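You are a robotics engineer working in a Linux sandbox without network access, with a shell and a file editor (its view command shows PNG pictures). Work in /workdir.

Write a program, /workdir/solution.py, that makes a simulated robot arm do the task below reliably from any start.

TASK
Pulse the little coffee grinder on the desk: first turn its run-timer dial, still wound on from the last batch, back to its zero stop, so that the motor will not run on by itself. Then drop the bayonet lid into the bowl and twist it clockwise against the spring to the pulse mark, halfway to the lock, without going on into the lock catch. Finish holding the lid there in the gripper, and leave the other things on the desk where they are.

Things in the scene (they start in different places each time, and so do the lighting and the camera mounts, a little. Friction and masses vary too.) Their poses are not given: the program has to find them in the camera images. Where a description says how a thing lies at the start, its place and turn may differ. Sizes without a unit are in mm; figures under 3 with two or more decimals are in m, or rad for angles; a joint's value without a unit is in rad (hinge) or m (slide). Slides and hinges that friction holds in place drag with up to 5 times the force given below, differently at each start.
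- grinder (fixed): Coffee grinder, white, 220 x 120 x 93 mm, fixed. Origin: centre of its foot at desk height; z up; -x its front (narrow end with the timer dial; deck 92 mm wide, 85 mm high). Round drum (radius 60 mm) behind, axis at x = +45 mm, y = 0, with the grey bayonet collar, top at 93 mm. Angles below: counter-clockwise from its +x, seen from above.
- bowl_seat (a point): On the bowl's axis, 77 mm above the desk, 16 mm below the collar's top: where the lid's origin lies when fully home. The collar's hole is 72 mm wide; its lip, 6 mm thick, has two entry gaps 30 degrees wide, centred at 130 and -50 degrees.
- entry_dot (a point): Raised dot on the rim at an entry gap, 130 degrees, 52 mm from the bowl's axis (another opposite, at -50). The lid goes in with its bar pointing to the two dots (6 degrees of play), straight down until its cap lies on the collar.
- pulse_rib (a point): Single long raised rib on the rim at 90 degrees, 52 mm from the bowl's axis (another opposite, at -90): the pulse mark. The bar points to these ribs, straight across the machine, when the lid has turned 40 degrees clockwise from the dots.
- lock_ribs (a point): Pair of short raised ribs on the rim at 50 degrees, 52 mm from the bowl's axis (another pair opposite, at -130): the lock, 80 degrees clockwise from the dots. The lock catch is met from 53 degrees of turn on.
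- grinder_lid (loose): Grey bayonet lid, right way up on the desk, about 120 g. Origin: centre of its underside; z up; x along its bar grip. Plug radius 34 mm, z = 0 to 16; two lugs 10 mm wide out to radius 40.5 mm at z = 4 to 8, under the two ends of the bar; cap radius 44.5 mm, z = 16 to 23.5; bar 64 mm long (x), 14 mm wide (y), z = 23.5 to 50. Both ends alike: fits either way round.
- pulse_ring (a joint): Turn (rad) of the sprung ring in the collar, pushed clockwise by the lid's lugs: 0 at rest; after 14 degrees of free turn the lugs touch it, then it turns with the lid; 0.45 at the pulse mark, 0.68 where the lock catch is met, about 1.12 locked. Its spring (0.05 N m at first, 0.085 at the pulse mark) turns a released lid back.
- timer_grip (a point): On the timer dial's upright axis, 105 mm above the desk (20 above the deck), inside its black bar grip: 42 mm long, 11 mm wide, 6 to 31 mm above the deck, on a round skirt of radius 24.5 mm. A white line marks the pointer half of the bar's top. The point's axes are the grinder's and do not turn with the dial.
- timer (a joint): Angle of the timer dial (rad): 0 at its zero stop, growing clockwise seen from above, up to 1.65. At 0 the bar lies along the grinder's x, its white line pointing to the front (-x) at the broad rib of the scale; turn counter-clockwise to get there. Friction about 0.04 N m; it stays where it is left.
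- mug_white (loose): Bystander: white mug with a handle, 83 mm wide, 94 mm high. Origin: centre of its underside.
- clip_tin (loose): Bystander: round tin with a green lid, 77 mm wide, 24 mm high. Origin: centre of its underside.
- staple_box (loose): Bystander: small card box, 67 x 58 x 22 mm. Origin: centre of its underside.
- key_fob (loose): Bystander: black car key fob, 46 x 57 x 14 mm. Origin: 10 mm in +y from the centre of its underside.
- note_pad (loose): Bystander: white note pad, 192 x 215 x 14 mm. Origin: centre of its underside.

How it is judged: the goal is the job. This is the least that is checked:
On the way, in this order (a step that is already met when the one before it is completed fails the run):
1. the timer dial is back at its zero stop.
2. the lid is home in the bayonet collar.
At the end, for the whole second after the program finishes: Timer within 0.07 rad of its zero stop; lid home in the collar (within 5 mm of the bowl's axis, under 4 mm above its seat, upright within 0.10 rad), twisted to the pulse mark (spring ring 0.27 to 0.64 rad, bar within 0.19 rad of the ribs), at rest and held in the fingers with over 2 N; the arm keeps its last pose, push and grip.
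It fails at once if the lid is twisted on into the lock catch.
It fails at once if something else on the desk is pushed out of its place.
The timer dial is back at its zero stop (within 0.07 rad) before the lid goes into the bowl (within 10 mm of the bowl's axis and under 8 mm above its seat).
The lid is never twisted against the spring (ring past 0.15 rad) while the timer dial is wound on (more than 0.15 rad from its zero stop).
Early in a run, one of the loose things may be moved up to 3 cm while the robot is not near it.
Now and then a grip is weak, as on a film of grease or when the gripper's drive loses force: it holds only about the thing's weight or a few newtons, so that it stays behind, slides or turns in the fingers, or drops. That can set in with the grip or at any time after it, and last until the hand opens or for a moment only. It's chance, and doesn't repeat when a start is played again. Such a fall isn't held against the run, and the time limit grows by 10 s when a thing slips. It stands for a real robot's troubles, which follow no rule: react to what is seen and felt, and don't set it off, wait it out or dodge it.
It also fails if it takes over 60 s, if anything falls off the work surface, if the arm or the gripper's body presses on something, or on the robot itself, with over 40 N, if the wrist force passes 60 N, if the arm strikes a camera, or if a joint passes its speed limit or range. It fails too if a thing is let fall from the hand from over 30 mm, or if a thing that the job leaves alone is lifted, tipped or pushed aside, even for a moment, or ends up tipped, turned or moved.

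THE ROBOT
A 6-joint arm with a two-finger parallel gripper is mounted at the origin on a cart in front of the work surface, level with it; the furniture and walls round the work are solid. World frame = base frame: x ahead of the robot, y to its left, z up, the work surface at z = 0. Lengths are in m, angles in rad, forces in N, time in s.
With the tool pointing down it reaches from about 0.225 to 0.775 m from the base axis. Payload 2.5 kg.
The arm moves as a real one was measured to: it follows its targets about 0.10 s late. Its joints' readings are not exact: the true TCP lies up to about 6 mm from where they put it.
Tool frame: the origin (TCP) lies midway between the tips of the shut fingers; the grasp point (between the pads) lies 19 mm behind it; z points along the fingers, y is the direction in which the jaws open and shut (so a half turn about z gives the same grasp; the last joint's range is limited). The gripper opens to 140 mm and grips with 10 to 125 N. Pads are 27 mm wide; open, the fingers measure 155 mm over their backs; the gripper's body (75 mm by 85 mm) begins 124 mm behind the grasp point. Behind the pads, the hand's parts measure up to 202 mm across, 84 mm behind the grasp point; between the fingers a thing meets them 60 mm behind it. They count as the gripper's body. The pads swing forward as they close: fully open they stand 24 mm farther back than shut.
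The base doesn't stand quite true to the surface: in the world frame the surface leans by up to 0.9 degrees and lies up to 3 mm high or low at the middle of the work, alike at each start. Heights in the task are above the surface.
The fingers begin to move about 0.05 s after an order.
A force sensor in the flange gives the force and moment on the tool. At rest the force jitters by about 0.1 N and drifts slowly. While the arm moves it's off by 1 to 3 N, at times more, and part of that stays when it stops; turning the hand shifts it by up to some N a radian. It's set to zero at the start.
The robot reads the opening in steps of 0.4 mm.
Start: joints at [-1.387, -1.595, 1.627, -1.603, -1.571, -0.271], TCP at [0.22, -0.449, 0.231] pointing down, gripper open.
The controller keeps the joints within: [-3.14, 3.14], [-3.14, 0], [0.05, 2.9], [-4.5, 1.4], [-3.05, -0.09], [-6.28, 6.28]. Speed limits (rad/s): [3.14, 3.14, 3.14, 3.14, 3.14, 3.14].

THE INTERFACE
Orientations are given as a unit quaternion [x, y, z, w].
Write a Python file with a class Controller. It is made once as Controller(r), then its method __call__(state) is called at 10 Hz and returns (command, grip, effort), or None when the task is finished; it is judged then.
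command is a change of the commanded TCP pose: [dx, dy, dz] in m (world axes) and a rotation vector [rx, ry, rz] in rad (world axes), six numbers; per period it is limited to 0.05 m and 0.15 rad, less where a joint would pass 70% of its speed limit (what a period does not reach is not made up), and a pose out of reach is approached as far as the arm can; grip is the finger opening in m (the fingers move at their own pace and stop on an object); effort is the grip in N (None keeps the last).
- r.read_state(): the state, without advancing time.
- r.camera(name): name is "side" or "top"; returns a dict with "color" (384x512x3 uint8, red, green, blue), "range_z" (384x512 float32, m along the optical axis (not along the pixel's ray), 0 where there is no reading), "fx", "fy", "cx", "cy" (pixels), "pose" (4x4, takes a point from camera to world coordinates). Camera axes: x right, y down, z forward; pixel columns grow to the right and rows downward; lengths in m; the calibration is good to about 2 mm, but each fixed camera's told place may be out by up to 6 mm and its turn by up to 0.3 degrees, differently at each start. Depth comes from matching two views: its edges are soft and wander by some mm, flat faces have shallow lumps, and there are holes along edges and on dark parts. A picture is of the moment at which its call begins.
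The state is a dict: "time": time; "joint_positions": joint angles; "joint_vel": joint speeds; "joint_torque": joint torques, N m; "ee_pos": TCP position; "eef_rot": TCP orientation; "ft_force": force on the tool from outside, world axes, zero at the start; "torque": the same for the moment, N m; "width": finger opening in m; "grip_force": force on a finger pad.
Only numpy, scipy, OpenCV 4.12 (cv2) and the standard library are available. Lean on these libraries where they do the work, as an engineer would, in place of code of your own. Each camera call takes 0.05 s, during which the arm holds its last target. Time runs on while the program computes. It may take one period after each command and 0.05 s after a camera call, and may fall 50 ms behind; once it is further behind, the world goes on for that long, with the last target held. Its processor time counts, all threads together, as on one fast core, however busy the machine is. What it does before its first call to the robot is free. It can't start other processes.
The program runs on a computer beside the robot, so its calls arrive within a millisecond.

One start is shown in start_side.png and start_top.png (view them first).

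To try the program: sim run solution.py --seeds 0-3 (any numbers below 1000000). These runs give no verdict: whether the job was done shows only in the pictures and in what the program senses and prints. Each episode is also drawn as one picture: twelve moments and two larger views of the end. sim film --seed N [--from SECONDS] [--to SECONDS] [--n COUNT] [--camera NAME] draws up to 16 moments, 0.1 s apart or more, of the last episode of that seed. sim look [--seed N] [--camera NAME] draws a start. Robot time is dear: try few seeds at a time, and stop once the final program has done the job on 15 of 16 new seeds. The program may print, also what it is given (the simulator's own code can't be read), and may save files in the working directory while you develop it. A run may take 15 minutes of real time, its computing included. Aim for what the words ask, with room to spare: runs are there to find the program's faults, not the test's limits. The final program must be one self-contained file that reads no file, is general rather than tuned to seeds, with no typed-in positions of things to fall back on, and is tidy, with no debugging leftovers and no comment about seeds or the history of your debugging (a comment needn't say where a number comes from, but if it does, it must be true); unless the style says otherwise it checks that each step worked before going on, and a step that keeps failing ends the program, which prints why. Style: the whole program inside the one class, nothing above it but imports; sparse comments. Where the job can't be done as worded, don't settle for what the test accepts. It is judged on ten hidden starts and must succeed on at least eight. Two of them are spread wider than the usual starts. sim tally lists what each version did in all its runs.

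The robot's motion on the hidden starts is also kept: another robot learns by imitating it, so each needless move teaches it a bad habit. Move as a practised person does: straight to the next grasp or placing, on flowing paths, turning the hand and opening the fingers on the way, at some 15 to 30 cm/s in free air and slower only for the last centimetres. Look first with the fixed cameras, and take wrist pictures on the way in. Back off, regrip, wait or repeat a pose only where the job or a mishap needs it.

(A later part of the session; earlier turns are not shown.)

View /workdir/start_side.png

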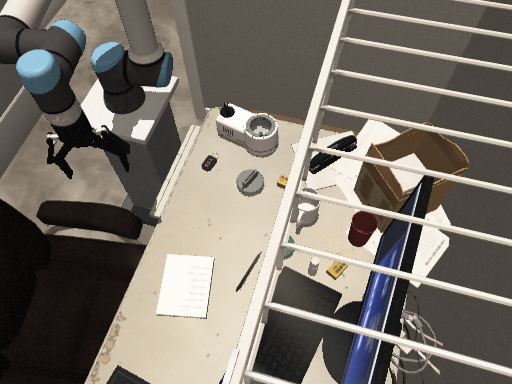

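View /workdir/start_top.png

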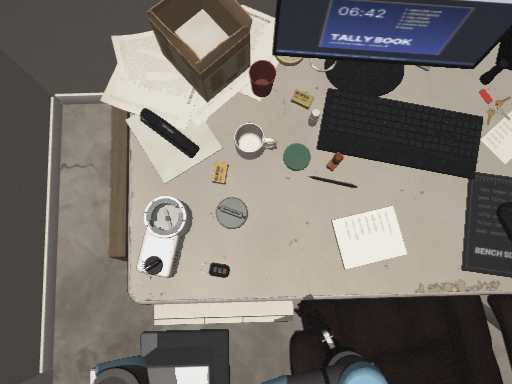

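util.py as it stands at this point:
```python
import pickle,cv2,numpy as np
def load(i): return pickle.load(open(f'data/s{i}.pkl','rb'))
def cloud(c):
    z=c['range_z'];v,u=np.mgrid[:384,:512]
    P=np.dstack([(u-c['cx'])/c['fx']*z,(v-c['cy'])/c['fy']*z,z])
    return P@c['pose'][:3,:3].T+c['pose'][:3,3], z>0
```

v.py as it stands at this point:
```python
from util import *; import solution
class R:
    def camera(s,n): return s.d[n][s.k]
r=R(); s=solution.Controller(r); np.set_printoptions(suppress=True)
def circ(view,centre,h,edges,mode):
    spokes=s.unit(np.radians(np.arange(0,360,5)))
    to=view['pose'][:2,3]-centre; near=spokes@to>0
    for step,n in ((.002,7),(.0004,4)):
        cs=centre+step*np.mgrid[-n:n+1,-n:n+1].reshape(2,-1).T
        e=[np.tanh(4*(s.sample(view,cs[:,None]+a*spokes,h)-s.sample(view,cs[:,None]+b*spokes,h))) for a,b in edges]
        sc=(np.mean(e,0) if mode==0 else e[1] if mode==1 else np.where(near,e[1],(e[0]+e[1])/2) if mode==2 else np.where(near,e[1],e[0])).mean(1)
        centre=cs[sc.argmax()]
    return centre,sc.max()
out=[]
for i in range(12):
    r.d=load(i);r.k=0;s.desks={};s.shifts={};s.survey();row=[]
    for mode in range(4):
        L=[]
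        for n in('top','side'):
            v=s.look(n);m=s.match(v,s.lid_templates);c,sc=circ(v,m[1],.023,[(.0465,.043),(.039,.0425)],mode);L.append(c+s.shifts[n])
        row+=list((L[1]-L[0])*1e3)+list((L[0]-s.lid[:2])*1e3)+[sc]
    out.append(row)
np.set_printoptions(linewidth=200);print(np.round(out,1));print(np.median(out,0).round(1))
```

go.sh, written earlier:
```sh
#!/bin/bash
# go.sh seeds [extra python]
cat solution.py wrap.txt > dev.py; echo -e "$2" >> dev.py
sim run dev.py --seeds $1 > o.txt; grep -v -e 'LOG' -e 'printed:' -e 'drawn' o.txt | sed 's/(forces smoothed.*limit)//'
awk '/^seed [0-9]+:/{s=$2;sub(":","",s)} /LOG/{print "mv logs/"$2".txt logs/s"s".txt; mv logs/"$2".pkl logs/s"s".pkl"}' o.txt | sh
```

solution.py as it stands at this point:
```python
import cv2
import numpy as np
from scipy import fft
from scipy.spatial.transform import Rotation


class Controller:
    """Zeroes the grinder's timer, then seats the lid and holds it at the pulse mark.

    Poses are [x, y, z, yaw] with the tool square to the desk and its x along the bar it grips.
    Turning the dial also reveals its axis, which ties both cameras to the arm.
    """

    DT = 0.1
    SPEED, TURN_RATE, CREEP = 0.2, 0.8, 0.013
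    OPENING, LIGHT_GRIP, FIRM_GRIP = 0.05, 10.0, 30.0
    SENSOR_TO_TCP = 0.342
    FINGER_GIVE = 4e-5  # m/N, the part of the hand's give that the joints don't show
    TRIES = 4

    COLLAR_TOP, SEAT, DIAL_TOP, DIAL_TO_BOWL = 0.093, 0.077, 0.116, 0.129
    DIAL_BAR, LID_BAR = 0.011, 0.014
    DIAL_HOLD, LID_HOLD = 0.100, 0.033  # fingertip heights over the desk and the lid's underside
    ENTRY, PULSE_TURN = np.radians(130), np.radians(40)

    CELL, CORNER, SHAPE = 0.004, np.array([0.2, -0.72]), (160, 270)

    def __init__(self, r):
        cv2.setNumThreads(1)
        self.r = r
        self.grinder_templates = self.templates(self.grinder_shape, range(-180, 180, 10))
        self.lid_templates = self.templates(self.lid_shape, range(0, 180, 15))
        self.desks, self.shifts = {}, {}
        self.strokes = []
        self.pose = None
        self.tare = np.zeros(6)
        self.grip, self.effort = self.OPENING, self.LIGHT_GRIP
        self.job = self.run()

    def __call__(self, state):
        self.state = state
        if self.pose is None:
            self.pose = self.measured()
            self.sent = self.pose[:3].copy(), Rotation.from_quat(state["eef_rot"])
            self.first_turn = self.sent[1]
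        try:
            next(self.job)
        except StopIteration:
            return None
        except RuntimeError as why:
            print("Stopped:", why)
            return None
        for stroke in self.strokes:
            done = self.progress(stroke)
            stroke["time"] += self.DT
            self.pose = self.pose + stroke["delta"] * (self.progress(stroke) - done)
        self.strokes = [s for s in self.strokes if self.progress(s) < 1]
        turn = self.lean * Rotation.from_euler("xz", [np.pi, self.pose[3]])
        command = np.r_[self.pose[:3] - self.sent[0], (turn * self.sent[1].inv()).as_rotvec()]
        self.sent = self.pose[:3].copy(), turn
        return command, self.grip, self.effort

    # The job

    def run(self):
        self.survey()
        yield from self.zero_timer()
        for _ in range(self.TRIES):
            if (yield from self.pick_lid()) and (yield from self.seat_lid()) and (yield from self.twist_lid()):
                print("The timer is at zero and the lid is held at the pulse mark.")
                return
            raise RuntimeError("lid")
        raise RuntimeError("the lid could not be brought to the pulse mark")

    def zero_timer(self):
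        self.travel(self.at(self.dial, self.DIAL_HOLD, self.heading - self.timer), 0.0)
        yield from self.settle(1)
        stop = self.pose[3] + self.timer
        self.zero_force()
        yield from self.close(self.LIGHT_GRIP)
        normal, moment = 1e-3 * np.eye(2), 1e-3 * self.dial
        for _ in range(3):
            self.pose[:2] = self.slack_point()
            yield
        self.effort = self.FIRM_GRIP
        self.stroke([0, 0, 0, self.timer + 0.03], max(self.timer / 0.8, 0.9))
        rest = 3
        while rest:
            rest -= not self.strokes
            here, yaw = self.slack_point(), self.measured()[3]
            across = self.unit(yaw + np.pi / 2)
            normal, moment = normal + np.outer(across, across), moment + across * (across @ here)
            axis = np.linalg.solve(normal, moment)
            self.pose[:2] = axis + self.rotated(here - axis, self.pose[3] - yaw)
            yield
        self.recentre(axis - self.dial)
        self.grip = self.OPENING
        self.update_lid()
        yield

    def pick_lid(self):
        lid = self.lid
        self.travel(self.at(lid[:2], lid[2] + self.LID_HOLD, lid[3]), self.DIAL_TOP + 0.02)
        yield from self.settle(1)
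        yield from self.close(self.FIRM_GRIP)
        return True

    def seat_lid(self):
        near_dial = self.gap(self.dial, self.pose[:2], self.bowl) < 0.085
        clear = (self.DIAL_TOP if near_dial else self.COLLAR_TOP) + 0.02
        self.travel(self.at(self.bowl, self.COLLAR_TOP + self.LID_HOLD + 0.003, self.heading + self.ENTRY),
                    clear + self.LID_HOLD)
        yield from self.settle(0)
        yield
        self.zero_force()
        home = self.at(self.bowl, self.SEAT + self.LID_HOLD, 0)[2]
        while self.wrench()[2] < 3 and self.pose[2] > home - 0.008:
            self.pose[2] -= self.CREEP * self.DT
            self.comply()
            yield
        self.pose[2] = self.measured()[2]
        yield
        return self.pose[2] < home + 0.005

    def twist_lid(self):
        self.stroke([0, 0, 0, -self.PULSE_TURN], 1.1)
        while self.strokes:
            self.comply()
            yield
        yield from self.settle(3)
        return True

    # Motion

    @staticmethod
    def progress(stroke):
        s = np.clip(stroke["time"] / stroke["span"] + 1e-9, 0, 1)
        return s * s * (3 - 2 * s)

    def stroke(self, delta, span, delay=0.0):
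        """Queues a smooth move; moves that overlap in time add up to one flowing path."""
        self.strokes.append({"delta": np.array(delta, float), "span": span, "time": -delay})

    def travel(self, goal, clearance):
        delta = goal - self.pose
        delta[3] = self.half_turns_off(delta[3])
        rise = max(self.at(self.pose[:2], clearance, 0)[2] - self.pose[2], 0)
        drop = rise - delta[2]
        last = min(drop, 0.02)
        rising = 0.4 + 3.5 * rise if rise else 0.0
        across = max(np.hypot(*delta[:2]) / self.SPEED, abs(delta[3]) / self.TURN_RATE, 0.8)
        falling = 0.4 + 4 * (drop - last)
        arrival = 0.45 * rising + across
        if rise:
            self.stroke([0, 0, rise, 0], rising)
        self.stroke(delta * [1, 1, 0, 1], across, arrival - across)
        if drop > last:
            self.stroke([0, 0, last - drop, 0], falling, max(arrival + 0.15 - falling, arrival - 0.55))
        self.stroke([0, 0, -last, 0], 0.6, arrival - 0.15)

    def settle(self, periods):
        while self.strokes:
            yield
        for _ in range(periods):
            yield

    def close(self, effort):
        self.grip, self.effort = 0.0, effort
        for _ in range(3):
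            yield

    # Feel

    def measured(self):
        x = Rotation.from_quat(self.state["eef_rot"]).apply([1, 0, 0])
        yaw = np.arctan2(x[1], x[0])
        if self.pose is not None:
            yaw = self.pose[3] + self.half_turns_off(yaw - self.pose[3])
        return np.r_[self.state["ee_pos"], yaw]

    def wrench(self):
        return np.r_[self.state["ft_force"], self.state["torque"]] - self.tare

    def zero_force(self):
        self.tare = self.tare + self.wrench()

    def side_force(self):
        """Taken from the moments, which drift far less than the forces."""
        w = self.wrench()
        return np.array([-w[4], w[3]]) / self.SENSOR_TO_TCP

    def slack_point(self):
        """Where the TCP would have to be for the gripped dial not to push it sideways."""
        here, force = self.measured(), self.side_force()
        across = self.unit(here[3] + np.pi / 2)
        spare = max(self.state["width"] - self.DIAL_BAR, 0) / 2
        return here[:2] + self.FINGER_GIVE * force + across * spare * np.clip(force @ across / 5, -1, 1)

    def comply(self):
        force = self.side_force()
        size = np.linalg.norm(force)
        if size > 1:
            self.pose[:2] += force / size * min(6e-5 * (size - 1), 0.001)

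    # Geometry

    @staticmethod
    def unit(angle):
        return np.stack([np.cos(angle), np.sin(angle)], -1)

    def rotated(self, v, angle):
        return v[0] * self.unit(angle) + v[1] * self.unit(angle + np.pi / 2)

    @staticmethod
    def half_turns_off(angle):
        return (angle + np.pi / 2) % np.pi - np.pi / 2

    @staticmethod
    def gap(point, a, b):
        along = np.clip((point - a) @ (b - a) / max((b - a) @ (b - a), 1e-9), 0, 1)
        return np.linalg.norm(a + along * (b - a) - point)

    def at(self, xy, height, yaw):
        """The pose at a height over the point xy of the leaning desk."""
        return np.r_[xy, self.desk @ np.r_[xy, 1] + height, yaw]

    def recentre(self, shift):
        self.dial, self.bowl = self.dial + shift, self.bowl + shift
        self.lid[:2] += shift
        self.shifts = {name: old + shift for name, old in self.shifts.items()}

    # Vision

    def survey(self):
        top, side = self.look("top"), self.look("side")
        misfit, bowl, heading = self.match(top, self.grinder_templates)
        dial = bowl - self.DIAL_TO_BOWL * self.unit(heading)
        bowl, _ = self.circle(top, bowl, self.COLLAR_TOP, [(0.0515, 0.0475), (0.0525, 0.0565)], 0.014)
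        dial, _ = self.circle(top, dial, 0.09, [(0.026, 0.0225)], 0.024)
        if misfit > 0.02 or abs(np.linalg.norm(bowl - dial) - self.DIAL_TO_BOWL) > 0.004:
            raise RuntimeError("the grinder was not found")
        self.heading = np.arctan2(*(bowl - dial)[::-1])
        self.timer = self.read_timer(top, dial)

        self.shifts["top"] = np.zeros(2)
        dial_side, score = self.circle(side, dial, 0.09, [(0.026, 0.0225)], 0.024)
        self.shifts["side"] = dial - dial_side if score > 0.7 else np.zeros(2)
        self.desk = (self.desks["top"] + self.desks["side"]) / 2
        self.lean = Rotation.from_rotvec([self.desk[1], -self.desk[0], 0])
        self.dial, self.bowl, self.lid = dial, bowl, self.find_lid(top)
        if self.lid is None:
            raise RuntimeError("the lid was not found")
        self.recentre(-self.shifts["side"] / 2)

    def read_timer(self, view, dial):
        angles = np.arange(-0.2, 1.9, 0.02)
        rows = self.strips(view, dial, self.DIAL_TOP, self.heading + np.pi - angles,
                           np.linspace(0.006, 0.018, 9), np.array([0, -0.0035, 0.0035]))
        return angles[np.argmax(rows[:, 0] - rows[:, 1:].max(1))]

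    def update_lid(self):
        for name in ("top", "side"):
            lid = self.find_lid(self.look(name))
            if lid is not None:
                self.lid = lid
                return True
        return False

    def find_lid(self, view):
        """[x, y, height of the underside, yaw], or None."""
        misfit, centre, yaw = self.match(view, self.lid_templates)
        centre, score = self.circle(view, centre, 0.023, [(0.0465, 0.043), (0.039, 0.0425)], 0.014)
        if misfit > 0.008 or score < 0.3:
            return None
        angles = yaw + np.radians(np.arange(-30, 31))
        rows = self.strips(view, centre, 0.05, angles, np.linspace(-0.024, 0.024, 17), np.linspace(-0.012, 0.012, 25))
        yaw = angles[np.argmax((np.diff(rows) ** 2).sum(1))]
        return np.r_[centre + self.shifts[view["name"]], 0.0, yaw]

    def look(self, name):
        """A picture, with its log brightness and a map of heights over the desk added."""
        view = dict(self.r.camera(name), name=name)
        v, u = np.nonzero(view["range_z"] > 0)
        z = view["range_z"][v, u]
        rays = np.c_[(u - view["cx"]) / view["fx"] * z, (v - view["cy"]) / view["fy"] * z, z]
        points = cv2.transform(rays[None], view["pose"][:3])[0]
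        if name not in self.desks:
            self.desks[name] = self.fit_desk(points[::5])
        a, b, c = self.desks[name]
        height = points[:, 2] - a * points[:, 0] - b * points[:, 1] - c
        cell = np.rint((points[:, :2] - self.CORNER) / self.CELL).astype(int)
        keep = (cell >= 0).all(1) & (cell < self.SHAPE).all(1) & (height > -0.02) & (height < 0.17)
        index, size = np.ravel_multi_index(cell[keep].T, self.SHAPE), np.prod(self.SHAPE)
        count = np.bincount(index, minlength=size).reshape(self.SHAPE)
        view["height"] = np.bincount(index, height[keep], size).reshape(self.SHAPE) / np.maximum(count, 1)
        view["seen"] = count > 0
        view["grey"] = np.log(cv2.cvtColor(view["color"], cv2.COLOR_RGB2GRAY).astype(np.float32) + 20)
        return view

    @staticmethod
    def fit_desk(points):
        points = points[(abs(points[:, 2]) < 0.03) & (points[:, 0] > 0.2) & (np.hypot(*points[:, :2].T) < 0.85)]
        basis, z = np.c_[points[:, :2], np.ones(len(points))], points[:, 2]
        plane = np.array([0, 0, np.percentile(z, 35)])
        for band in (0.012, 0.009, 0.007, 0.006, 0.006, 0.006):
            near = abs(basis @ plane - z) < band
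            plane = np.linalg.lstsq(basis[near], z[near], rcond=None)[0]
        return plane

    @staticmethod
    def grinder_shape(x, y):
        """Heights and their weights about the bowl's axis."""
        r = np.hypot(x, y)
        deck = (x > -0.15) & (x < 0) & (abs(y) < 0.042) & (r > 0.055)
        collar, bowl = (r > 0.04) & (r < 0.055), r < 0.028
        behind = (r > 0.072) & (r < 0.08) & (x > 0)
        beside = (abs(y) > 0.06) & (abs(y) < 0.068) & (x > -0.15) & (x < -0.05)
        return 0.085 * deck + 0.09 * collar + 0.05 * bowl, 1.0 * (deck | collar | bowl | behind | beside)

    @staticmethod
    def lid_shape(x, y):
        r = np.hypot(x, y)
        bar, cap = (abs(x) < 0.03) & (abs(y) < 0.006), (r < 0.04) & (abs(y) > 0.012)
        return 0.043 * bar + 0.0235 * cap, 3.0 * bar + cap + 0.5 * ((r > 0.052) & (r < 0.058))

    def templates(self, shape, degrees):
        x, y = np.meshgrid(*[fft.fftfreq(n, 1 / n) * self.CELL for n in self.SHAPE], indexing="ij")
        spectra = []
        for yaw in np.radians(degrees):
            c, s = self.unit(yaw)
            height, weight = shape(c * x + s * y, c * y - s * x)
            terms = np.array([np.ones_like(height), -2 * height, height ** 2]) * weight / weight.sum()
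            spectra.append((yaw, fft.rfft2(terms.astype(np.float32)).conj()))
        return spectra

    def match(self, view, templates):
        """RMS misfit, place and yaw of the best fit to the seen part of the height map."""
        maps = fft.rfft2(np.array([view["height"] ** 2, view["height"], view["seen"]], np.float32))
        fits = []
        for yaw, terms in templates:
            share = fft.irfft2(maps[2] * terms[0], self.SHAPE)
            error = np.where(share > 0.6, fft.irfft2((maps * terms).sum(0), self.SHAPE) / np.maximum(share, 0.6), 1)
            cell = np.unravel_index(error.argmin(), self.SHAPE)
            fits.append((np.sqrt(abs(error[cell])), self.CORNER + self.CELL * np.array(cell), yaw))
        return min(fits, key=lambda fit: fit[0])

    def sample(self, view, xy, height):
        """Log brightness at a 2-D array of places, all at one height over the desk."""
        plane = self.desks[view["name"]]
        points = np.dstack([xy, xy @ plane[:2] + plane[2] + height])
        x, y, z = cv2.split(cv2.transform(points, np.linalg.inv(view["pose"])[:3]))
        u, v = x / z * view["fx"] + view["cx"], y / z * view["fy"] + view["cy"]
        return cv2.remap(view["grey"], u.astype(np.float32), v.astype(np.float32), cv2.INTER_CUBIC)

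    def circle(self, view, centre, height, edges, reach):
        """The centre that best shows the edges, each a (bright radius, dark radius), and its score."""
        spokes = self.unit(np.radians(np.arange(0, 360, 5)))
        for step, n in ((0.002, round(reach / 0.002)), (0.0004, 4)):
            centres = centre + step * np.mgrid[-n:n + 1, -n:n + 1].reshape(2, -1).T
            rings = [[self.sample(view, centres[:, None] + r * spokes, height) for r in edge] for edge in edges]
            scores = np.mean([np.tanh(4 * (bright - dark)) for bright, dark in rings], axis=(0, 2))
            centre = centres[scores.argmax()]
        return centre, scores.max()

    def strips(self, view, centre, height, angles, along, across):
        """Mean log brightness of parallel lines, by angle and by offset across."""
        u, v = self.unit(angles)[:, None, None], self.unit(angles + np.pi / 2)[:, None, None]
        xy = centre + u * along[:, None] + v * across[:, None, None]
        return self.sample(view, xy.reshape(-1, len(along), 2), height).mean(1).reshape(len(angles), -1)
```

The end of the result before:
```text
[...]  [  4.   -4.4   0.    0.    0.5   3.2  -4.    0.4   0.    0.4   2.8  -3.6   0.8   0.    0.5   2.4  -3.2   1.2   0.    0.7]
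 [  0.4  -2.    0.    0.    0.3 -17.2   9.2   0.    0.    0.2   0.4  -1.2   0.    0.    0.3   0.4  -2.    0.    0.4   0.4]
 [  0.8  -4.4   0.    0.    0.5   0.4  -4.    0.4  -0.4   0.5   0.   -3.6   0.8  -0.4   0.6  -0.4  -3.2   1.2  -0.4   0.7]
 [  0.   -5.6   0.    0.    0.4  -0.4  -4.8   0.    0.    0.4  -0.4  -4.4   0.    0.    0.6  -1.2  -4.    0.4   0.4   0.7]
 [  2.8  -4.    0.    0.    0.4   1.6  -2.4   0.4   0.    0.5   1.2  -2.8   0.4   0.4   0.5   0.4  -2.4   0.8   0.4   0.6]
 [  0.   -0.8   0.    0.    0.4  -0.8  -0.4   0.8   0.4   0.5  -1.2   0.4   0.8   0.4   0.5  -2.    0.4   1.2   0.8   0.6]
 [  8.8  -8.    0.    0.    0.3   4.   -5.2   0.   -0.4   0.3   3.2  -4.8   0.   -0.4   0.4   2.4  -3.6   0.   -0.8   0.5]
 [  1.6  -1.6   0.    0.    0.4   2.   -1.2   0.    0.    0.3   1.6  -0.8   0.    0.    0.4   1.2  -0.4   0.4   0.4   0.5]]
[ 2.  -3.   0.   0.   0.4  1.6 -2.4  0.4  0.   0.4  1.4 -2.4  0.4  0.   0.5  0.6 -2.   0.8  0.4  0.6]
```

```bash
cd /workdir; cat > v.py <<'E'
from util import *; import solution; from scipy import fft, ndimage
class R:
    def camera(s,n): return s.d[n][s.k]
r=R(); s=solution.Controller(r); np.set_printoptions(suppress=True)
def shape(x,y):
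    r=np.hypot(x,y); bar,cap=(abs(x)<.03)&(abs(y)<.006),(r<.039)&(abs(y)>.012)
    return .043*bar+.0235*cap,3.*bar+cap
T=s.templates(shape,range(0,180,15))
def cands(view):
    maps=fft.rfft2(np.array([view["height"]**2,view["height"],view["seen"]],np.float32));E=[];B=[]
    for yaw,t in T:
        sh=fft.irfft2(maps[2]*t[0],s.SHAPE);d=np.maximum(sh,.7)
        b=fft.irfft2(maps[1]*t[0]+maps[2]*t[1]/2,s.SHAPE)/d
        e=fft.irfft2((maps*t).sum(0),s.SHAPE)/d-b*b
        E.append(np.where(sh>.7,e,1));B.append(b)
    E=np.array(E);B=np.array(B);e=E.min(0);k=E.argmin(0)
    pk=np.argwhere((e==ndimage.minimum_filter(e,11))&(e<1));pk=pk[np.argsort(e[tuple(pk.T)])[:4]]
    for i,j in pk:
        c=s.CORNER+s.CELL*np.array([i,j]);b=B[k[i,j],i,j]
        c2,sc=s.circle(view,c,b+.023,[(.0465,.043),(.039,.0425)],.014)
        print('(%.2f %.2f) e%.1f b%3.0f s%.2f |'%(*c2,1e3*e[i,j]**.5,b*1e3,sc),end=' ')
    print()
for i in range(12):
    r.d=load(i);r.k=0;s.desks={};s.shifts={};s.survey()
    for n in('top','side'): print(i,n[0],end=' ');cands(s.look(n))
for i in range(8):
    vs,s.desks,s.shifts=pickle.load(open(f'logs/s{i}.pkl','rb'));print(i,'2nd',end=' ');cands(vs[-1])
E
python3 v.py
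```

```text
0 t (0.53 -0.22) e3.7 b -1 s0.62 | (0.41 -0.18) e6.1 b-26 s0.04 | (0.66 -0.19) e6.7 b-17 s0.09 | (0.65 -0.56) e7.3 b-29 s0.09 | 
0 s (0.53 -0.23) e4.5 b  1 s0.46 | (0.38 -0.20) e5.9 b-24 s0.07 | (0.66 -0.16) e6.7 b-18 s0.12 | (0.64 -0.53) e7.5 b-30 s0.14 | 
1 t (0.53 -0.05) e4.4 b -0 s0.53 | (0.42 -0.16) e6.1 b-24 s0.05 | (0.75 -0.28) e6.3 b-20 s0.14 | (0.46 -0.62) e6.9 b-25 s0.02 | 
1 s (0.54 -0.06) e6.2 b  1 s0.46 | (0.41 -0.18) e6.7 b-23 s0.04 | (0.50 -0.49) e8.0 b-24 s0.06 | (0.46 -0.62) e8.0 b-22 s0.02 | 
2 t (0.56 -0.35) e3.9 b  0 s0.44 | (0.43 -0.19) e6.0 b-27 s0.07 | (0.63 -0.18) e6.1 b-22 s0.10 | (0.57 -0.65) e7.2 b-21 s0.07 | 
2 s (0.41 -0.21) e5.3 b-23 s0.09 | (0.54 -0.41) e7.7 b-29 s0.10 | (0.47 -0.20) e7.9 b-29 s0.09 | (0.36 -0.63) e7.9 b-33 s0.06 | 
3 t (0.54 -0.14) e5.0 b  0 s0.76 | (0.84 -0.36) e6.6 b-21 s0.14 | (0.70 -0.04) e6.9 b-27 s0.07 | (0.56 -0.61) e7.0 b-21 s0.07 | 
3 s (0.54 -0.14) e4.6 b -0 s0.36 | (0.50 -0.50) e7.1 b-21 s0.06 | (0.47 -0.63) e7.1 b-19 s0.02 | (0.50 -0.28) e7.2 b 54 s0.16 | 
4 t (0.62 -0.35) e3.9 b -5 s0.68 | (0.42 -0.24) e5.9 b-27 s0.06 | (0.65 -0.21) e6.0 b-23 s0.10 | (0.54 -0.58) e6.9 b-21 s0.02 | 
4 s (0.63 -0.36) e5.1 b -1 s0.51 | (0.40 -0.27) e6.8 b-26 s0.07 | (0.52 -0.59) e7.8 b-19 s0.10 | (0.41 -0.53) e7.8 b-20 s0.03 | 
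5 t (0.46 -0.00) e3.7 b -1 s0.73 | (0.47 -0.23) e6.1 b-25 s0.07 | (0.66 -0.21) e6.1 b-22 s0.15 | (0.81 -0.14) e7.5 b-26 s0.07 | 
5 s (0.41 -0.38) e6.3 b 63 s0.08 | (0.41 -0.61) e7.5 b-20 s0.03 | (0.35 -0.18) e7.8 b-29 s0.03 | (0.45 -0.11) e7.9 b-30 s0.03 | 
6 t (0.51 -0.38) e4.3 b -0 s0.61 | (0.44 -0.19) e6.0 b-25 s0.05 | (0.67 -0.19) e7.1 b-22 s0.11 | (0.64 -0.54) e7.6 b-29 s0.06 | 
6 s (0.51 -0.38) e4.4 b  0 s0.52 | (0.43 -0.21) e6.1 b-25 s0.10 | (0.52 -0.66) e7.6 b-22 s0.02 | (0.42 -0.58) e7.9 b-21 s0.03 | 
7 t (0.58 -0.12) e4.0 b -1 s0.70 | (0.66 -0.21) e6.4 b-23 s0.15 | (0.40 -0.12) e6.6 b-25 s0.08 | (0.43 -0.53) e7.4 b-17 s0.10 | 
7 s (0.58 -0.12) e4.4 b -0 s0.39 | (0.44 -0.59) e7.5 b-21 s0.02 | (0.53 -0.53) e8.1 b-22 s0.03 | (0.53 -0.52) e8.1 b-22 s0.02 | 
8 t (0.44 -0.27) e3.9 b  1 s0.77 | (0.56 -0.27) e5.9 b-26 s0.08 | (0.72 -0.24) e6.9 b-21 s0.15 | (0.73 -0.01) e7.0 b-27 s0.03 | 
8 s (0.44 -0.28) e3.7 b  1 s0.39 | (0.47 -0.64) e7.6 b-20 s0.02 | (0.36 -0.19) e8.0 b-31 s0.09 | (0.43 -0.46) e8.1 b-31 s0.01 | 
9 t (0.45 -0.17) e3.7 b  2 s0.64 | (0.69 -0.22) e5.7 b-20 s0.14 | (0.46 -0.25) e6.6 b-25 s0.08 | (0.58 -0.64) e7.2 b-19 s0.04 | 
9 s (0.44 -0.17) e3.4 b  0 s0.44 | (0.43 -0.24) e6.5 b-25 s0.12 | (0.47 -0.54) e7.6 b-17 s0.07 | (0.48 -0.65) e7.8 b-21 s0.10 | 
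10 t (0.44 -0.44) e4.0 b  1 s0.59 | (0.62 -0.19) e5.4 b-24 s0.10 | (0.43 -0.16) e6.8 b-26 s0.05 | (0.48 -0.65) e7.4 b-21 s0.01 | 
10 s (0.44 -0.44) e4.0 b  3 s0.31 | (0.40 -0.19) e5.4 b-24 s0.08 | (0.52 -0.67) e7.2 b-20 s0.05 | (0.48 -0.50) e7.3 b-23 s0.06 | 
11 t (0.52 -0.07) e3.5 b  0 s0.49 | (0.67 -0.21) e5.8 b-23 s0.11 | (0.43 -0.08) e6.1 b-27 s0.08 | (0.77 -0.17) e7.0 b-26 s0.08 | 
11 s (0.54 -0.08) e4.1 b  2 s0.39 | (0.44 -0.10) e6.3 b-25 s0.08 | (0.46 -0.54) e7.3 b-21 s0.02 | (0.43 -0.59) e7.5 b-18 s0.09 | 
0 2nd (0.53 -0.24) e4.0 b  0 s0.63 | (0.39 -0.20) e5.7 b-26 s0.07 | (0.66 -0.19) e6.0 b-18 s0.09 | (0.56 -0.53) e7.3 b-22 s0.08 | 
1 2nd (0.56 -0.06) e3.5 b -1 s0.51 | (0.75 -0.28) e6.0 b-20 s0.15 | (0.51 -0.49) e7.5 b-20 s0.06 | (0.45 -0.71) e7.7 b-34 s0.02 | 
2 2nd (0.57 -0.34) e4.2 b  1 s0.37 | (0.42 -0.19) e5.9 b-26 s0.07 | (0.63 -0.18) e6.2 b-22 s0.10 | (0.84 -0.37) e7.1 b-37 s0.01 | 
3 2nd (0.56 -0.15) e4.4 b -0 s0.74 | (0.84 -0.37) e6.6 b-22 s0.11 | (0.46 -0.62) e7.0 b-20 s0.02 | (0.70 -0.04) e7.2 b-27 s0.07 | 
4 2nd (0.64 -0.36) e4.5 b -4 s0.65 | (0.42 -0.24) e5.8 b-26 s0.06 | (0.65 -0.21) e6.0 b-23 s0.10 | (0.41 -0.50) e7.2 b-19 s0.03 | 
5 2nd (0.44 0.01) e3.7 b  0 s0.73 | (0.66 -0.21) e5.5 b-22 s0.14 | (0.47 -0.23) e5.7 b-25 s0.06 | (0.81 -0.14) e7.0 b-26 s0.05 | 
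6 2nd (0.53 -0.38) e3.7 b -2 s0.58 | (0.44 -0.19) e6.2 b-24 s0.04 | (0.66 -0.20) e7.0 b-22 s0.11 | (0.48 -0.70) e7.2 b-24 s0.02 | 
7 2nd (0.57 -0.13) e3.6 b -2 s0.71 | (0.66 -0.21) e5.5 b-21 s0.15 | (0.50 -0.64) e7.4 b-20 s0.01 | (0.80 -0.58) e7.4 b -7 s0.10 |
```

```bash
cd /workdir; cat > solution.py <<'E'
import cv2
import numpy as np
from scipy import fft, ndimage
from scipy.spatial.transform import Rotation


class Controller:
    """Zeroes the grinder's timer, then seats the lid and holds it at the pulse mark.

    Poses are [x, y, z, yaw] with the tool square to the desk and its x along the bar it grips.
    Turning the dial also reveals its axis, which ties both cameras to the arm.
    """

    DT, TRIES = 0.1, 4
    SPEED, TURN_RATE, CREEP = 0.2, 0.8, 0.013
    OPENING, LIGHT_GRIP, LID_GRIP, DIAL_GRIP = 0.05, 10.0, 22.0, 30.0
    SENSOR_TO_TCP = 0.342
    FINGER_GIVE = 4e-5  # m/N, the part of the hand's give that the joints don't show

    COLLAR_TOP, SEAT, DIAL_TOP, DIAL_TO_BOWL = 0.093, 0.077, 0.116, 0.129
    DIAL_BAR, LID_BAR = 0.011, 0.014
    DIAL_HOLD, LID_HOLD = 0.099, 0.032  # fingertip heights over the desk and the lid's underside
    ENTRY, PULSE_TURN = np.radians(130), np.radians(40)

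    CELL, CORNER, SHAPE = 0.004, np.array([0.2, -0.72]), (160, 270)

    def __init__(self, r):
        cv2.setNumThreads(1)
        self.r = r
        self.grinder_templates = self.templates(self.grinder_shape, range(-180, 180, 10))
        self.lid_templates = self.templates(self.lid_shape, range(0, 180, 15))
        self.desks, self.shifts = {}, {}
        self.pose, self.strokes = None, []
        self.tare = np.zeros(6)
        self.grip, self.effort, self.weak_periods = self.OPENING, self.LIGHT_GRIP, 0
        self.job = self.run()

    def __call__(self, state):
        self.state = state
        if self.pose is None:
            self.pose = self.measured()
            self.sent = self.pose[:3].copy(), Rotation.from_quat(state["eef_rot"])
        self.weak_periods = 0 if state["grip_force"] > self.effort / 2 else self.weak_periods + 1
        try:
            next(self.job)
        except StopIteration:
            return None
        except RuntimeError as why:
            print("Stopped:", why)
            return None
        for stroke in self.strokes:
            done = self.progress(stroke)
            stroke["time"] += self.DT
            self.pose = self.pose + stroke["delta"] * (self.progress(stroke) - done)
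        self.strokes = [s for s in self.strokes if self.progress(s) < 1]
        turn = self.lean * Rotation.from_euler("xz", [np.pi, self.pose[3]])
        command = np.r_[self.pose[:3] - self.sent[0], (turn * self.sent[1].inv()).as_rotvec()]
        self.sent = self.pose[:3].copy(), turn
        return command, self.grip, self.effort

    # The job: each step is a generator that yields once per period

    def run(self):
        self.survey()
        yield from self.zero_timer()
        for _ in range(self.TRIES):
            lid = yield from self.seek_lid()
            if np.linalg.norm(lid[:2] - self.bowl) < 0.008 and lid[2] < self.SEAT + 0.006:
                self.hold = self.LID_HOLD
                self.travel(self.home(), self.DIAL_TOP + 0.03)
                seated = (yield from self.arrive()) and (yield from self.close(self.LID_BAR, self.LID_GRIP))
            else:
                seated = (yield from self.pick_lid(lid)) and (yield from self.carry_lid()) \
                    and (yield from self.seat_lid())
            if seated and (yield from self.twist_lid()):
                print("The timer is at zero and the lid is held at the pulse mark.")
                return
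            yield from self.release()
            self.stroke([0, 0, 0.04, 0], 0.6)
            yield from self.arrive()
        raise RuntimeError("the lid could not be brought to the pulse mark")

    def zero_timer(self):
        self.travel(self.at(self.dial, self.DIAL_HOLD, self.heading - self.timer), self.DIAL_TOP + 0.035)
        yield from self.arrive()
        zero, felt = self.pose[3] + self.timer, []
        for _ in range(self.TRIES):
            self.zero_force()
            if (yield from self.grip_dial()) and (yield from self.turn_dial(zero, felt)):
                self.recentre(self.dial_axis(felt) - self.dial)
                self.grip = self.OPENING
                yield
                return
            print("The dial did not come to its stop; gripping it again.")
            yield from self.release()
            if felt:
                self.glide(np.r_[self.dial_axis(felt), self.pose[2], min(felt[-1][2], zero - 0.1)])
                yield from self.arrive()
        raise RuntimeError("the timer could not be turned to zero")

    def grip_dial(self):
        """Closes lightly and lets the hand move over until both pads bear on the bar."""
        self.grip, self.effort = 0.0, self.LIGHT_GRIP
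        for period in range(14):
            yield
            if period >= 2:
                self.pose[:2] = self.slack_point()
                if np.linalg.norm(self.side_force()) < 6:
                    self.effort = self.DIAL_GRIP
                    if self.state["width"] < self.DIAL_BAR + 0.001:
                        return self.state["width"] > self.DIAL_BAR / 2
        return False

    def turn_dial(self, zero, felt):
        """Turns about the dial's own axis until the torque steps up at the stop."""
        turn = zero + 0.035 - self.pose[3]
        self.stroke([0, 0, 0, turn], max(turn / self.TURN_RATE, 0.9))
        drag, rest = [], 0
        while self.pose[3] < zero + 0.1:
            yield
            yaw, torque = self.measured()[3], -self.wrench()[5]
            if self.weak_periods > 2 or torque > 1.0:
                return False
            if not self.firm(self.DIAL_BAR):
                rest += not self.strokes
                if rest > 8:
                    return False
                continue
            here = self.slack_point()
            felt.append(np.r_[here, yaw])
            axis = self.dial_axis(felt)
            self.pose[:2] = axis + self.rotated(here - axis, self.pose[3] - yaw)
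            if yaw < zero - 0.02:
                drag.append(torque)
            elif drag and torque > np.median(drag[-3:]) + 0.08:
                self.strokes = []
                return True
            rest += not self.strokes
            if rest > 2:
                self.pose[3] += 0.008
        return False

    def seek_lid(self):
        """Finds the lid, drawing the arm back only if it is hidden from both cameras."""
        for draw_back in (False, True, False):
            if draw_back:
                self.travel(self.at([0.29, self.pose[1]], 0.2, self.pose[3]), 0.2)
                yield from self.arrive()
            for name in ("top", "side"):
                lid = self.find_lid(self.look(name))
                if lid is not None:
                    return lid
        raise RuntimeError("no upright lid is in sight")

    def pick_lid(self, lid):
        goal = self.at(lid[:2], lid[2] + self.LID_HOLD, lid[3])
        above = np.linalg.norm(goal[:2] - self.pose[:2]) < 0.015
        self.travel(goal, lid[2] + 0.065 if above else max(self.DIAL_TOP, lid[2] + 0.05) + 0.02)
        yield from self.arrive()
        self.hold = self.LID_HOLD + self.pose[2] - goal[2]
        if self.hold > self.LID_HOLD + 0.012:
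            print("The fingers met something on the way down to the lid.")
            return False
        return (yield from self.close(self.LID_BAR, self.LID_GRIP))

    def carry_lid(self):
        over_dial = self.gap(self.dial, self.pose[:2], self.bowl) < 0.085
        hover = self.home() + [0, 0, self.COLLAR_TOP - self.SEAT + 0.003, 0]
        self.travel(hover, (self.DIAL_TOP if over_dial else self.COLLAR_TOP) + 0.022 + self.hold)
        self.zero_force()
        while self.strokes:
            yield
            if self.state["width"] < self.LID_BAR / 2:
                print("The lid slipped from the fingers.")
                return False
            # After a weak moment the lid may hang lower, so the slow descent starts higher.
            sagged = self.weak_periods and hover[2] < self.pose[2]
            if sagged:
                hover[2] = self.home()[2] + 0.032
            arrived = np.linalg.norm(self.pose[:2] - hover[:2]) < 1e-4
            if abs(self.wrench()[2]) > 12 or (arrived and self.pose[2] < hover[2]):
                self.strokes = []
                if not arrived:
                    print("The lid caught on something.")
                    self.pose[:3] = self.measured()[:3]
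                    return False
        yield
        return True

    def seat_lid(self):
        """Lowers the lid by feel, stepping away from the rim wherever it touches."""
        home, rim = self.home()[2], self.COLLAR_TOP - self.SEAT
        if self.wrench()[2] < 8:
            self.zero_force()
        for _ in range(10):
            while self.wrench()[2] < 3 and np.linalg.norm(self.side_force()) < 2:
                if self.state["width"] < self.LID_BAR / 2:
                    print("The lid slipped from the fingers.")
                    return False
                if self.pose[2] < home - 0.007:
                    print("The lid met no seat.")
                    return False
                self.pose[2] -= self.CREEP * self.DT
                yield
            first = self.wrench()
            self.pose[2] = self.measured()[2]
            yield
            wrench, here = (first + self.wrench()) / 2, self.measured()
            away, step = self.side_force(wrench), 0.0015
            rim = max(rim, here[2] - home)
            if np.linalg.norm(away) < 0.45 * wrench[2]:
                if here[2] - home < rim - 0.007:
                    return True
                # On a flat, the moment not due to the sideways force tells which edge is borne.
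                lever = self.SENSOR_TO_TCP + self.hold
                away, step = lever * wrench[:2] - self.SENSOR_TO_TCP * away, 0.003
            self.pose[:3] = here[:3] + np.r_[step * away / np.linalg.norm(away), 0.0008]
            yield from self.wait(3)
        print("The lid would not go into the collar.")
        return False

    def twist_lid(self):
        sure = abs(self.measured()[2] - self.home()[2]) < 0.003
        for attempt in range(self.TRIES):
            if attempt or not sure:
                print("Gripping the lid afresh in the bowl.")
                if not (yield from self.regrip_in_bowl()):
                    return False
            arm = self.pose[:2] - self.bowl
            self.stroke(np.r_[self.rotated(arm, -self.PULSE_TURN) - arm, 0, -self.PULSE_TURN], 1.1)
            rest = 0
            while rest < 3 and self.weak_periods < 3 and self.wrench()[5] < 0.4:
                self.comply()
                yield
                rest += not self.strokes
            self.strokes = []
            if rest == 3 and self.firm(self.LID_BAR):
                if (sure and self.wrench()[5] > 0.04) or (yield from self.under_lip()):
                    return True
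        return False

    def regrip_in_bowl(self):
        entry = self.home()[3]
        if self.firm(self.LID_BAR) and abs(self.pose[3] - entry) > 0.02:
            self.glide(np.r_[self.pose[:3], entry])
            yield from self.arrive()
        yield from self.release()
        self.hold = self.LID_HOLD
        self.glide(self.home())
        if not (yield from self.arrive()):
            return False
        self.zero_force()
        return (yield from self.close(self.LID_BAR, self.LID_GRIP))

    def under_lip(self):
        """A light tug: a twisted lid that is home catches on the lip."""
        level, caught = self.pose[2], False
        self.pose[2] += 0.001
        yield from self.wait(3)
        self.zero_force()
        while not caught and self.pose[2] < level + 0.008:
            self.pose[2] += 0.0008
            yield
            caught = self.wrench()[2] < -2.5
        self.pose[2] = max(level, self.measured()[2] - 0.0018) if caught else level
        yield from self.wait(3)
        return caught and self.firm(self.LID_BAR)

    # Motion

    @staticmethod
    def progress(stroke):
        s = np.clip(stroke["time"] / stroke["span"] + 1e-9, 0, 1)
        return s * s * (3 - 2 * s)

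    def stroke(self, delta, span, delay=0.0):
        """Queues a smooth move; moves that overlap in time add up to one flowing path."""
        self.strokes.append({"delta": np.array(delta, float), "span": span, "time": -delay})

    def span(self, delta):
        distance = np.linalg.norm(delta[:3])
        return max(distance / self.SPEED, 0.4 + 3 * distance, abs(delta[3]) / self.TURN_RATE)

    def glide(self, goal):
        self.stroke(goal - self.pose, self.span(goal - self.pose))

    def travel(self, goal, clearance):
        """Rises to the clearance height if below it, crosses over and comes straight down."""
        delta = goal - self.pose
        delta[3] = self.half_turns_off(delta[3])
        level = max(self.at(goal[:2], clearance, 0)[2], goal[2])
        rise, drop = level - self.pose[2], level - goal[2]
        across, start = np.r_[delta[:2], min(rise, 0), delta[3]], 0.0
        if rise > 0:
            self.stroke([0, 0, rise, 0], 0.4 + 3.5 * rise)
            start = 0.45 * (0.4 + 3.5 * rise)
        self.stroke(across, self.span(across), start)
        arrival, last = start + self.span(across), min(drop, 0.02)
        if drop > last:
            falling = 0.4 + 4 * (drop - last)
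            self.stroke([0, 0, last - drop, 0], falling, max(arrival + 0.15 - falling, arrival - 0.55, 0))
        if last > 0:
            self.stroke([0, 0, -last, 0], 0.6, arrival - 0.15)

    def arrive(self):
        """Waits for the queued moves; stops and eases off if the hand comes down on something."""
        free, rest = self.wrench()[2], 0
        while rest < 2:
            rest += not self.strokes
            yield
            if self.wrench()[2] > free + 10:
                self.strokes = []
                self.pose[:3] = self.measured()[:3] + [0, 0, 0.003]
                yield from self.wait(3)
                return False
        return True

    @staticmethod
    def wait(periods):
        for _ in range(periods):
            yield

    def close(self, bar, effort):
        for _ in range(2):
            self.grip, self.effort = 0.0, effort
            for _ in range(6):
                yield
                if self.firm(bar):
                    return True
            print("The grip is not firm.")
            yield from self.release()
        return False

    def release(self):
        self.strokes, self.grip = [], self.OPENING
        yield from self.wait(3)

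    # Feel

    def measured(self):
        x = Rotation.from_quat(self.state["eef_rot"]).apply([1, 0, 0])
        yaw = np.arctan2(x[1], x[0])
        if self.pose is not None:
            yaw = self.pose[3] + self.half_turns_off(yaw - self.pose[3])
        return np.r_[self.state["ee_pos"], yaw]

    def firm(self, bar):
        """Whether a bar of this width lies flat between the pads, well squeezed."""
        return bar - 0.004 < self.state["width"] < bar + 0.0005 and not self.weak_periods

    def wrench(self):
        return np.r_[self.state["ft_force"], self.state["torque"]] - self.tare

    def zero_force(self):
        self.tare = self.tare + self.wrench()

    def side_force(self, wrench=None):
        """Taken from the moments, which drift far less than the forces."""
        wrench = self.wrench() if wrench is None else wrench
        return np.array([-wrench[4], wrench[3]]) / self.SENSOR_TO_TCP

    def comply(self):
        force = self.side_force()
        size = np.linalg.norm(force)
        if size > 1:
            self.pose[:2] += force / size * min(6e-5 * (size - 1), 0.001)

    def slack_point(self):
        """Where the TCP would have to be for the gripped dial not to push it sideways."""
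        here, force = self.measured(), self.side_force()
        across = self.unit(here[3] + np.pi / 2)
        spare = max(self.state["width"] - self.DIAL_BAR, 0) / 2
        return here[:2] + self.FINGER_GIVE * force + across * spare * np.clip(force @ across / 5, -1, 1)

    def dial_axis(self, felt):
        """Where the bar's felt centre lines cross, with a faint pull towards the seen axis."""
        felt = np.array(felt)
        across = self.unit(felt[:, 2] + np.pi / 2)
        offsets = (across * (felt[:, :2] - self.dial)).sum(1)
        return self.dial + np.linalg.solve(across.T @ across + 1e-3 * np.eye(2), across.T @ offsets)

    # Geometry

    @staticmethod
    def unit(angle):
        return np.stack([np.cos(angle), np.sin(angle)], -1)

    def rotated(self, v, angle):
        return v[0] * self.unit(angle) + v[1] * self.unit(angle + np.pi / 2)

    @staticmethod
    def half_turns_off(angle):
        return (angle + np.pi / 2) % np.pi - np.pi / 2

    @staticmethod
    def gap(point, a, b):
        """Distance from a point to the segment ab."""
        along = np.clip((point - a) @ (b - a) / max((b - a) @ (b - a), 1e-9), 0, 1)
        return np.linalg.norm(a + along * (b - a) - point)

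    def at(self, xy, height, yaw):
        """The pose at a height over the point xy of the leaning desk."""
        return np.r_[xy, self.desk @ np.r_[xy, 1] + height, yaw]

    def home(self):
        """The hand's pose with the lid seated and not yet twisted."""
        yaw = self.pose[3] + self.half_turns_off(self.heading + self.ENTRY - self.pose[3])
        return self.at(self.bowl, self.SEAT + self.hold, yaw)

    def recentre(self, shift):
        self.dial, self.bowl = self.dial + shift, self.bowl + shift
        self.shifts = {name: old + shift for name, old in self.shifts.items()}

    # Vision

    def survey(self):
        top, side = self.look("top"), self.look("side")
        for bowl, _, heading in self.matches(top, self.grinder_templates, 0.02):
            dial = bowl - self.DIAL_TO_BOWL * self.unit(heading)
            bowl, _ = self.circle(top, bowl, self.COLLAR_TOP, [(0.0515, 0.0475), (0.0525, 0.0565)], 0.014)
            dial, score = self.find_dial(top, dial)
            if score > 0.6 and abs(np.linalg.norm(bowl - dial) - self.DIAL_TO_BOWL) < 0.004:
                break
        else:
            raise RuntimeError("the grinder was not found")
        self.dial, self.bowl = dial, bowl
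        self.heading = np.arctan2(*(bowl - dial)[::-1])
        self.timer = self.read_timer(top)
        self.desk = (self.desks["top"] + self.desks["side"]) / 2
        self.lean = Rotation.from_rotvec([self.desk[1], -self.desk[0], 0])
        from_side, score = self.find_dial(side, dial)
        self.shifts = {"top": np.zeros(2), "side": dial - from_side if score > 0.7 else np.zeros(2)}
        self.recentre(-self.shifts["side"] / 2)

    def find_dial(self, view, near):
        return self.circle(view, near, 0.09, [(0.026, 0.0225)], 0.024)

    def read_timer(self, view):
        angles = np.arange(-0.2, 1.9, 0.02)
        rows = self.strips(view, self.dial, self.DIAL_TOP, self.heading + np.pi - angles,
                           np.linspace(0.006, 0.018, 9), np.array([0, -0.0035, 0.0035]))
        line = rows[:, 0] - rows[:, 1:].max(1)
        if line.max() < 0.1:
            raise RuntimeError("the dial's white line was not found")
        return angles[line.argmax()]

    def find_lid(self, view):
        """[x, y, height of the underside, yaw], or None."""
        for centre, base, yaw in self.matches(view, self.lid_templates, 0.011):
            base = base if base > 0.007 else 0.0
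            centre, score = self.circle(view, centre, base + 0.023, [(0.0465, 0.043), (0.039, 0.0425)], 0.014)
            if score > 0.25:
                angles = yaw + np.radians(np.arange(-30, 31))
                rows = self.strips(view, centre, base + 0.05, angles,
                                   np.linspace(-0.024, 0.024, 17), np.linspace(-0.012, 0.012, 25))
                yaw = angles[np.argmax((np.diff(rows) ** 2).sum(1))]
                return np.r_[centre + self.shifts[view["name"]], base, yaw]
        return None

    def look(self, name):
        """A picture, with its log brightness and a map of heights over the desk added."""
        view = dict(self.r.camera(name), name=name)
        v, u = np.nonzero(view["range_z"] > 0)
        z = view["range_z"][v, u]
        rays = np.c_[(u - view["cx"]) / view["fx"] * z, (v - view["cy"]) / view["fy"] * z, z]
        points = cv2.transform(rays[None], view["pose"][:3])[0]
        if name not in self.desks:
            self.desks[name] = self.fit_desk(points[::5])
        a, b, c = self.desks[name]
        height = points[:, 2] - a * points[:, 0] - b * points[:, 1] - c
        cell = np.rint((points[:, :2] - self.CORNER) / self.CELL).astype(int)
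        keep = (cell >= 0).all(1) & (cell < self.SHAPE).all(1) & (height > -0.02) & (height < 0.17)
        index, size = np.ravel_multi_index(cell[keep].T, self.SHAPE), np.prod(self.SHAPE)
        count = np.bincount(index, minlength=size).reshape(self.SHAPE)
        view["height"] = np.bincount(index, height[keep], size).reshape(self.SHAPE) / np.maximum(count, 1)
        view["seen"] = count > 0
        view["grey"] = np.log(cv2.cvtColor(view["color"], cv2.COLOR_RGB2GRAY).astype(np.float32) + 20)
        return view

    @staticmethod
    def fit_desk(points):
        points = points[(abs(points[:, 2]) < 0.03) & (points[:, 0] > 0.2) & (np.hypot(*points[:, :2].T) < 0.85)]
        basis, z = np.c_[points[:, :2], np.ones(len(points))], points[:, 2]
        plane = np.array([0, 0, np.percentile(z, 35)])
        for band in (0.012, 0.009, 0.007, 0.006, 0.006, 0.006):
            near = abs(basis @ plane - z) < band
            plane = np.linalg.lstsq(basis[near], z[near], rcond=None)[0]
        return plane

    @staticmethod
    def grinder_shape(x, y):
        """Heights and their weights about the bowl's axis."""
        r = np.hypot(x, y)
        deck = (x > -0.15) & (x < 0) & (abs(y) < 0.042) & (r > 0.055)
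        collar, bowl = (r > 0.04) & (r < 0.055), r < 0.028
        behind = (r > 0.072) & (r < 0.08) & (x > 0)
        beside = (abs(y) > 0.06) & (abs(y) < 0.068) & (x > -0.15) & (x < -0.05)
        return 0.085 * deck + 0.09 * collar + 0.05 * bowl, 1.0 * (deck | collar | bowl | behind | beside)

    @staticmethod
    def lid_shape(x, y):
        bar, cap = (abs(x) < 0.03) & (abs(y) < 0.006), (np.hypot(x, y) < 0.039) & (abs(y) > 0.012)
        return 0.043 * bar + 0.0235 * cap, 3.0 * bar + cap

    def templates(self, shape, degrees):
        x, y = np.meshgrid(*[fft.fftfreq(n, 1 / n) * self.CELL for n in self.SHAPE], indexing="ij")
        spectra = []
        for yaw in np.radians(degrees):
            c, s = self.unit(yaw)
            height, weight = shape(c * x + s * y, c * y - s * x)
            spectra.append([weight * height ** power / weight.sum() for power in range(3)])
        return np.radians(degrees), fft.rfft2(np.array(spectra, np.float32)).conj()

    def matches(self, view, templates, tolerance):
        """Place, base height and yaw of the best few fits to the seen part of the height map."""
        yaws, spectra = templates
        w, wt, wtt = spectra.swapaxes(0, 1)
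        seen, h, hh = fft.rfft2(np.array([view["seen"], view["height"], view["height"] ** 2], np.float32))
        share = fft.irfft2(seen * w, self.SHAPE)
        base = fft.irfft2(h * w - seen * wt, self.SHAPE) / np.maximum(share, 0.6)
        error = fft.irfft2(hh * w - 2 * h * wt + seen * wtt, self.SHAPE) / np.maximum(share, 0.6) - base ** 2
        error[(share < 0.6) | (base < -0.012)] = np.inf
        best = error.min(0)
        cells = np.argwhere((best == ndimage.minimum_filter(best, 11)) & (best < tolerance ** 2))
        for i, j in sorted(cells, key=lambda cell: best[tuple(cell)])[:5]:
            k = error[:, i, j].argmin()
            yield self.CORNER + self.CELL * np.array([i, j]), float(base[k, i, j]), yaws[k]

    def sample(self, view, xy, height):
        """Log brightness at a 2-D array of places, all at one height over the desk."""
        plane = self.desks[view["name"]]
        points = np.dstack([xy, xy @ plane[:2] + plane[2] + height])
        x, y, z = cv2.split(cv2.transform(points, np.linalg.inv(view["pose"])[:3]))
        u, v = x / z * view["fx"] + view["cx"], y / z * view["fy"] + view["cy"]
        return cv2.remap(view["grey"], u.astype(np.float32), v.astype(np.float32), cv2.INTER_CUBIC)

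    def circle(self, view, centre, height, edges, reach):
        """The centre that best shows the edges, each a (bright radius, dark radius), and its score."""
        spokes = self.unit(np.radians(np.arange(0, 360, 5)))
        for step, n in ((0.002, round(reach / 0.002)), (0.0004, 4)):
            centres = centre + step * np.mgrid[-n:n + 1, -n:n + 1].reshape(2, -1).T
            rings = [[self.sample(view, centres[:, None] + r * spokes, height) for r in edge] for edge in edges]
            scores = np.mean([np.tanh(4 * (bright - dark)) for bright, dark in rings], axis=(0, 2))
            centre = centres[scores.argmax()]
        return centre, scores.max()

    def strips(self, view, centre, height, angles, along, across):
        """Mean log brightness of parallel lines, by angle and by offset across."""
        u, v = self.unit(angles)[:, None, None], self.unit(angles + np.pi / 2)[:, None, None]
        xy = centre + u * along[:, None] + v * across[:, None, None]
        return self.sample(view, xy.reshape(-1, len(along), 2), height).mean(1).reshape(len(angles), -1)
E
python3 - <<'E'
t=open('/workdir/wrap.txt').read()
t=t.replace(",'home z %.1f'%(1e3*s.at(s.bowl,s.SEAT+s.LID_HOLD,0)[2]))",")")
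t=t[:t.index("    def twist_lid")]+'''    TOUCH=False
    def twist_lid(s):
        print('t %.1f seated at'%s.state['time'],((s.measured()-s.home())[:3]*1e3).round(1))
        ok=yield from Base.twist_lid(s)
        print('t %.1f end Tz %.3f w %.1f g %.1f dz %.1f bar %.3f'%(s.state['time'],s.wrench()[5],s.state['width']*1e3,s.state['grip_force'],1e3*(s.measured()-s.home())[2],s.half_turns_off(s.measured()[3]-s.heading-np.pi/2)))
        if s.TOUCH and ok:
            print('tug',(yield from s.under_lip()))
            s.grip=.018; yield from s.wait(4); s.zero_force()
            while s.wrench()[2]<2: s.pose[2]-=.001; yield
            print('tips were over cap by %.1f'%(1e3*(s.home()-s.measured())[2])); s.pose[2]+=.003; yield
        return ok
'''
open('/workdir/wrap.txt','w').write(t)
E
cat > v.py <<'E'
from util import *; import solution,time
class R:
    def camera(s,n): return s.d[n][s.k]
r=R(); s=solution.Controller(r); np.set_printoptions(suppress=True)
for i in range(12):
    r.d=load(i);r.k=1;s.desks={};s.shifts={};t=time.process_time();s.survey();t1=time.process_time()
    l=s.find_lid(s.look('top'));t2=time.process_time();l2=s.find_lid(s.look('side'))
    print(i,s.bowl.round(4),round(s.heading,3),round(s.timer,2),l.round(3),l2 if l2 is None else l2.round(3),round(t1-t,2),round(t2-t1,2))
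E
python3 v.py;  ./go.sh 2,4,5 "Controller.TOUCH=True"
```

```text
0 [ 0.5492 -0.0818] -0.291 1.34 [ 0.53  -0.225  0.     1.152] [ 0.53  -0.226  0.     1.134] 0.16 0.06
1 [ 0.589  -0.2474] 0.268 0.66 [ 0.535 -0.052  0.     2.95 ] [ 0.539 -0.056  0.     2.932] 0.15 0.07
2 [ 0.5622 -0.043 ] -0.247 1.12 [ 0.561 -0.344  0.     0.454] None 0.15 0.05
3 [ 0.5882 -0.3028] 0.053 0.76 [ 0.537 -0.14   0.     2.443] [ 0.54  -0.141  0.     2.443] 0.17 0.05
4 [ 0.5958 -0.0836] -0.248 1.12 [ 0.62  -0.35   0.     2.269] [ 0.625 -0.355  0.     2.286] 0.17 0.07
5 [ 0.5582 -0.4166] -0.133 1.34 [ 0.463 -0.004  0.     0.035] [ 0.463 -0.005  0.     0.035] 0.16 0.08
6 [ 0.5604 -0.0734] -0.074 0.8 [ 0.509 -0.375  0.     1.239] [ 0.51  -0.38   0.     1.239] 0.13 0.05
7 [ 0.5006 -0.2348] -0.16 1.02 [ 0.583 -0.119  0.     1.082] [ 0.584 -0.124  0.     1.082] 0.18 0.07
8 [ 0.536  -0.1152] 0.171 1.04 [ 0.438 -0.272  0.     2.164] [ 0.44  -0.276  0.     2.164] 0.13 0.05
9 [ 0.518 -0.385] 0.167 1.0 [ 0.448 -0.172  0.     2.164] [ 0.448 -0.173  0.     2.164] 0.12 0.05
10 [ 0.5712 -0.0574] -0.218 1.34 [ 0.434 -0.441  0.     0.384] [ 0.438 -0.447  0.     0.367] 0.12 0.05
11 [ 0.51   -0.2822] -0.208 0.7 [ 0.53  -0.071  0.     1.501] [ 0.531 -0.073  0.     1.518] 0.15 0.05
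seed 2: ran (20.61 s, 0.06 s of it while the program computed)
  peaks : {'wrist_N': 27.02, 'joint_speed': 0.48}
    shift [-1.4  3.8] dial [436.8 -11.4] bowl [562.6 -43. ] heading -0.246 timer 1.14
    shift [-6.2 -2.3] dial [430.6 -13.7] bowl [556.4 -45.3] heading -0.246 timer 1.14
    t 5.7 lid top [ 566.8 -342.9    0.    25. ]
    t 16.6 seated at [-1.6  6.3 -0.3]
    t 17.9 end Tz 0.139 w 12.9 g 23.4 dz 0.0 bar 0.001
    tug True
    tips were over cap by 0.2
    The timer is at zero and the lid is held at the pulse mark.
seed 4: ran (17.05 s)
  peaks : {'wrist_N': 21.06, 'joint_speed': 0.37}
    shift [ 0.8 -2. ] dial [470.6 -52.4] bowl [595.6 -84. ] heading -0.248 timer 1.12
    shift [1.4 5.6] dial [471.9 -46.8] bowl [597.  -78.4] heading -0.248 timer 1.12
    t 5.3 lid top [ 639.  -352.8    0.   130. ]
    t 12.9 seated at [-0.1  2.1 -0.1]
    t 14.2 end Tz 0.165 w 12.5 g 24.3 dz 0.2 bar 0.001
    tug True
    tips were over cap by -0.2
    The timer is at zero and the lid is held at the pulse mark.
seed 5: ran (16.95 s)
  peaks : {'wrist_N': 8.7, 'joint_speed': 0.38}
    shift [-1.8 -0.2] dial [ 430. -399.] bowl [ 557.8 -416.2] heading -0.134 timer 1.30
    shift [1.1 2.8] dial [ 431.  -396.2] bowl [ 558.9 -413.4] heading -0.134 timer 1.30
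    t 4.3 lid top [438.1  11.    0.    2. ]
    t 12.8 seated at [ 1.5 -1.4  2.1]
    t 14.2 end Tz 0.057 w 12.5 g 28.4 dz 2.3 bar 0.001
    tug True
    tips were over cap by -1.5
    The timer is at zero and the lid is held at the pulse mark.
3 run
```

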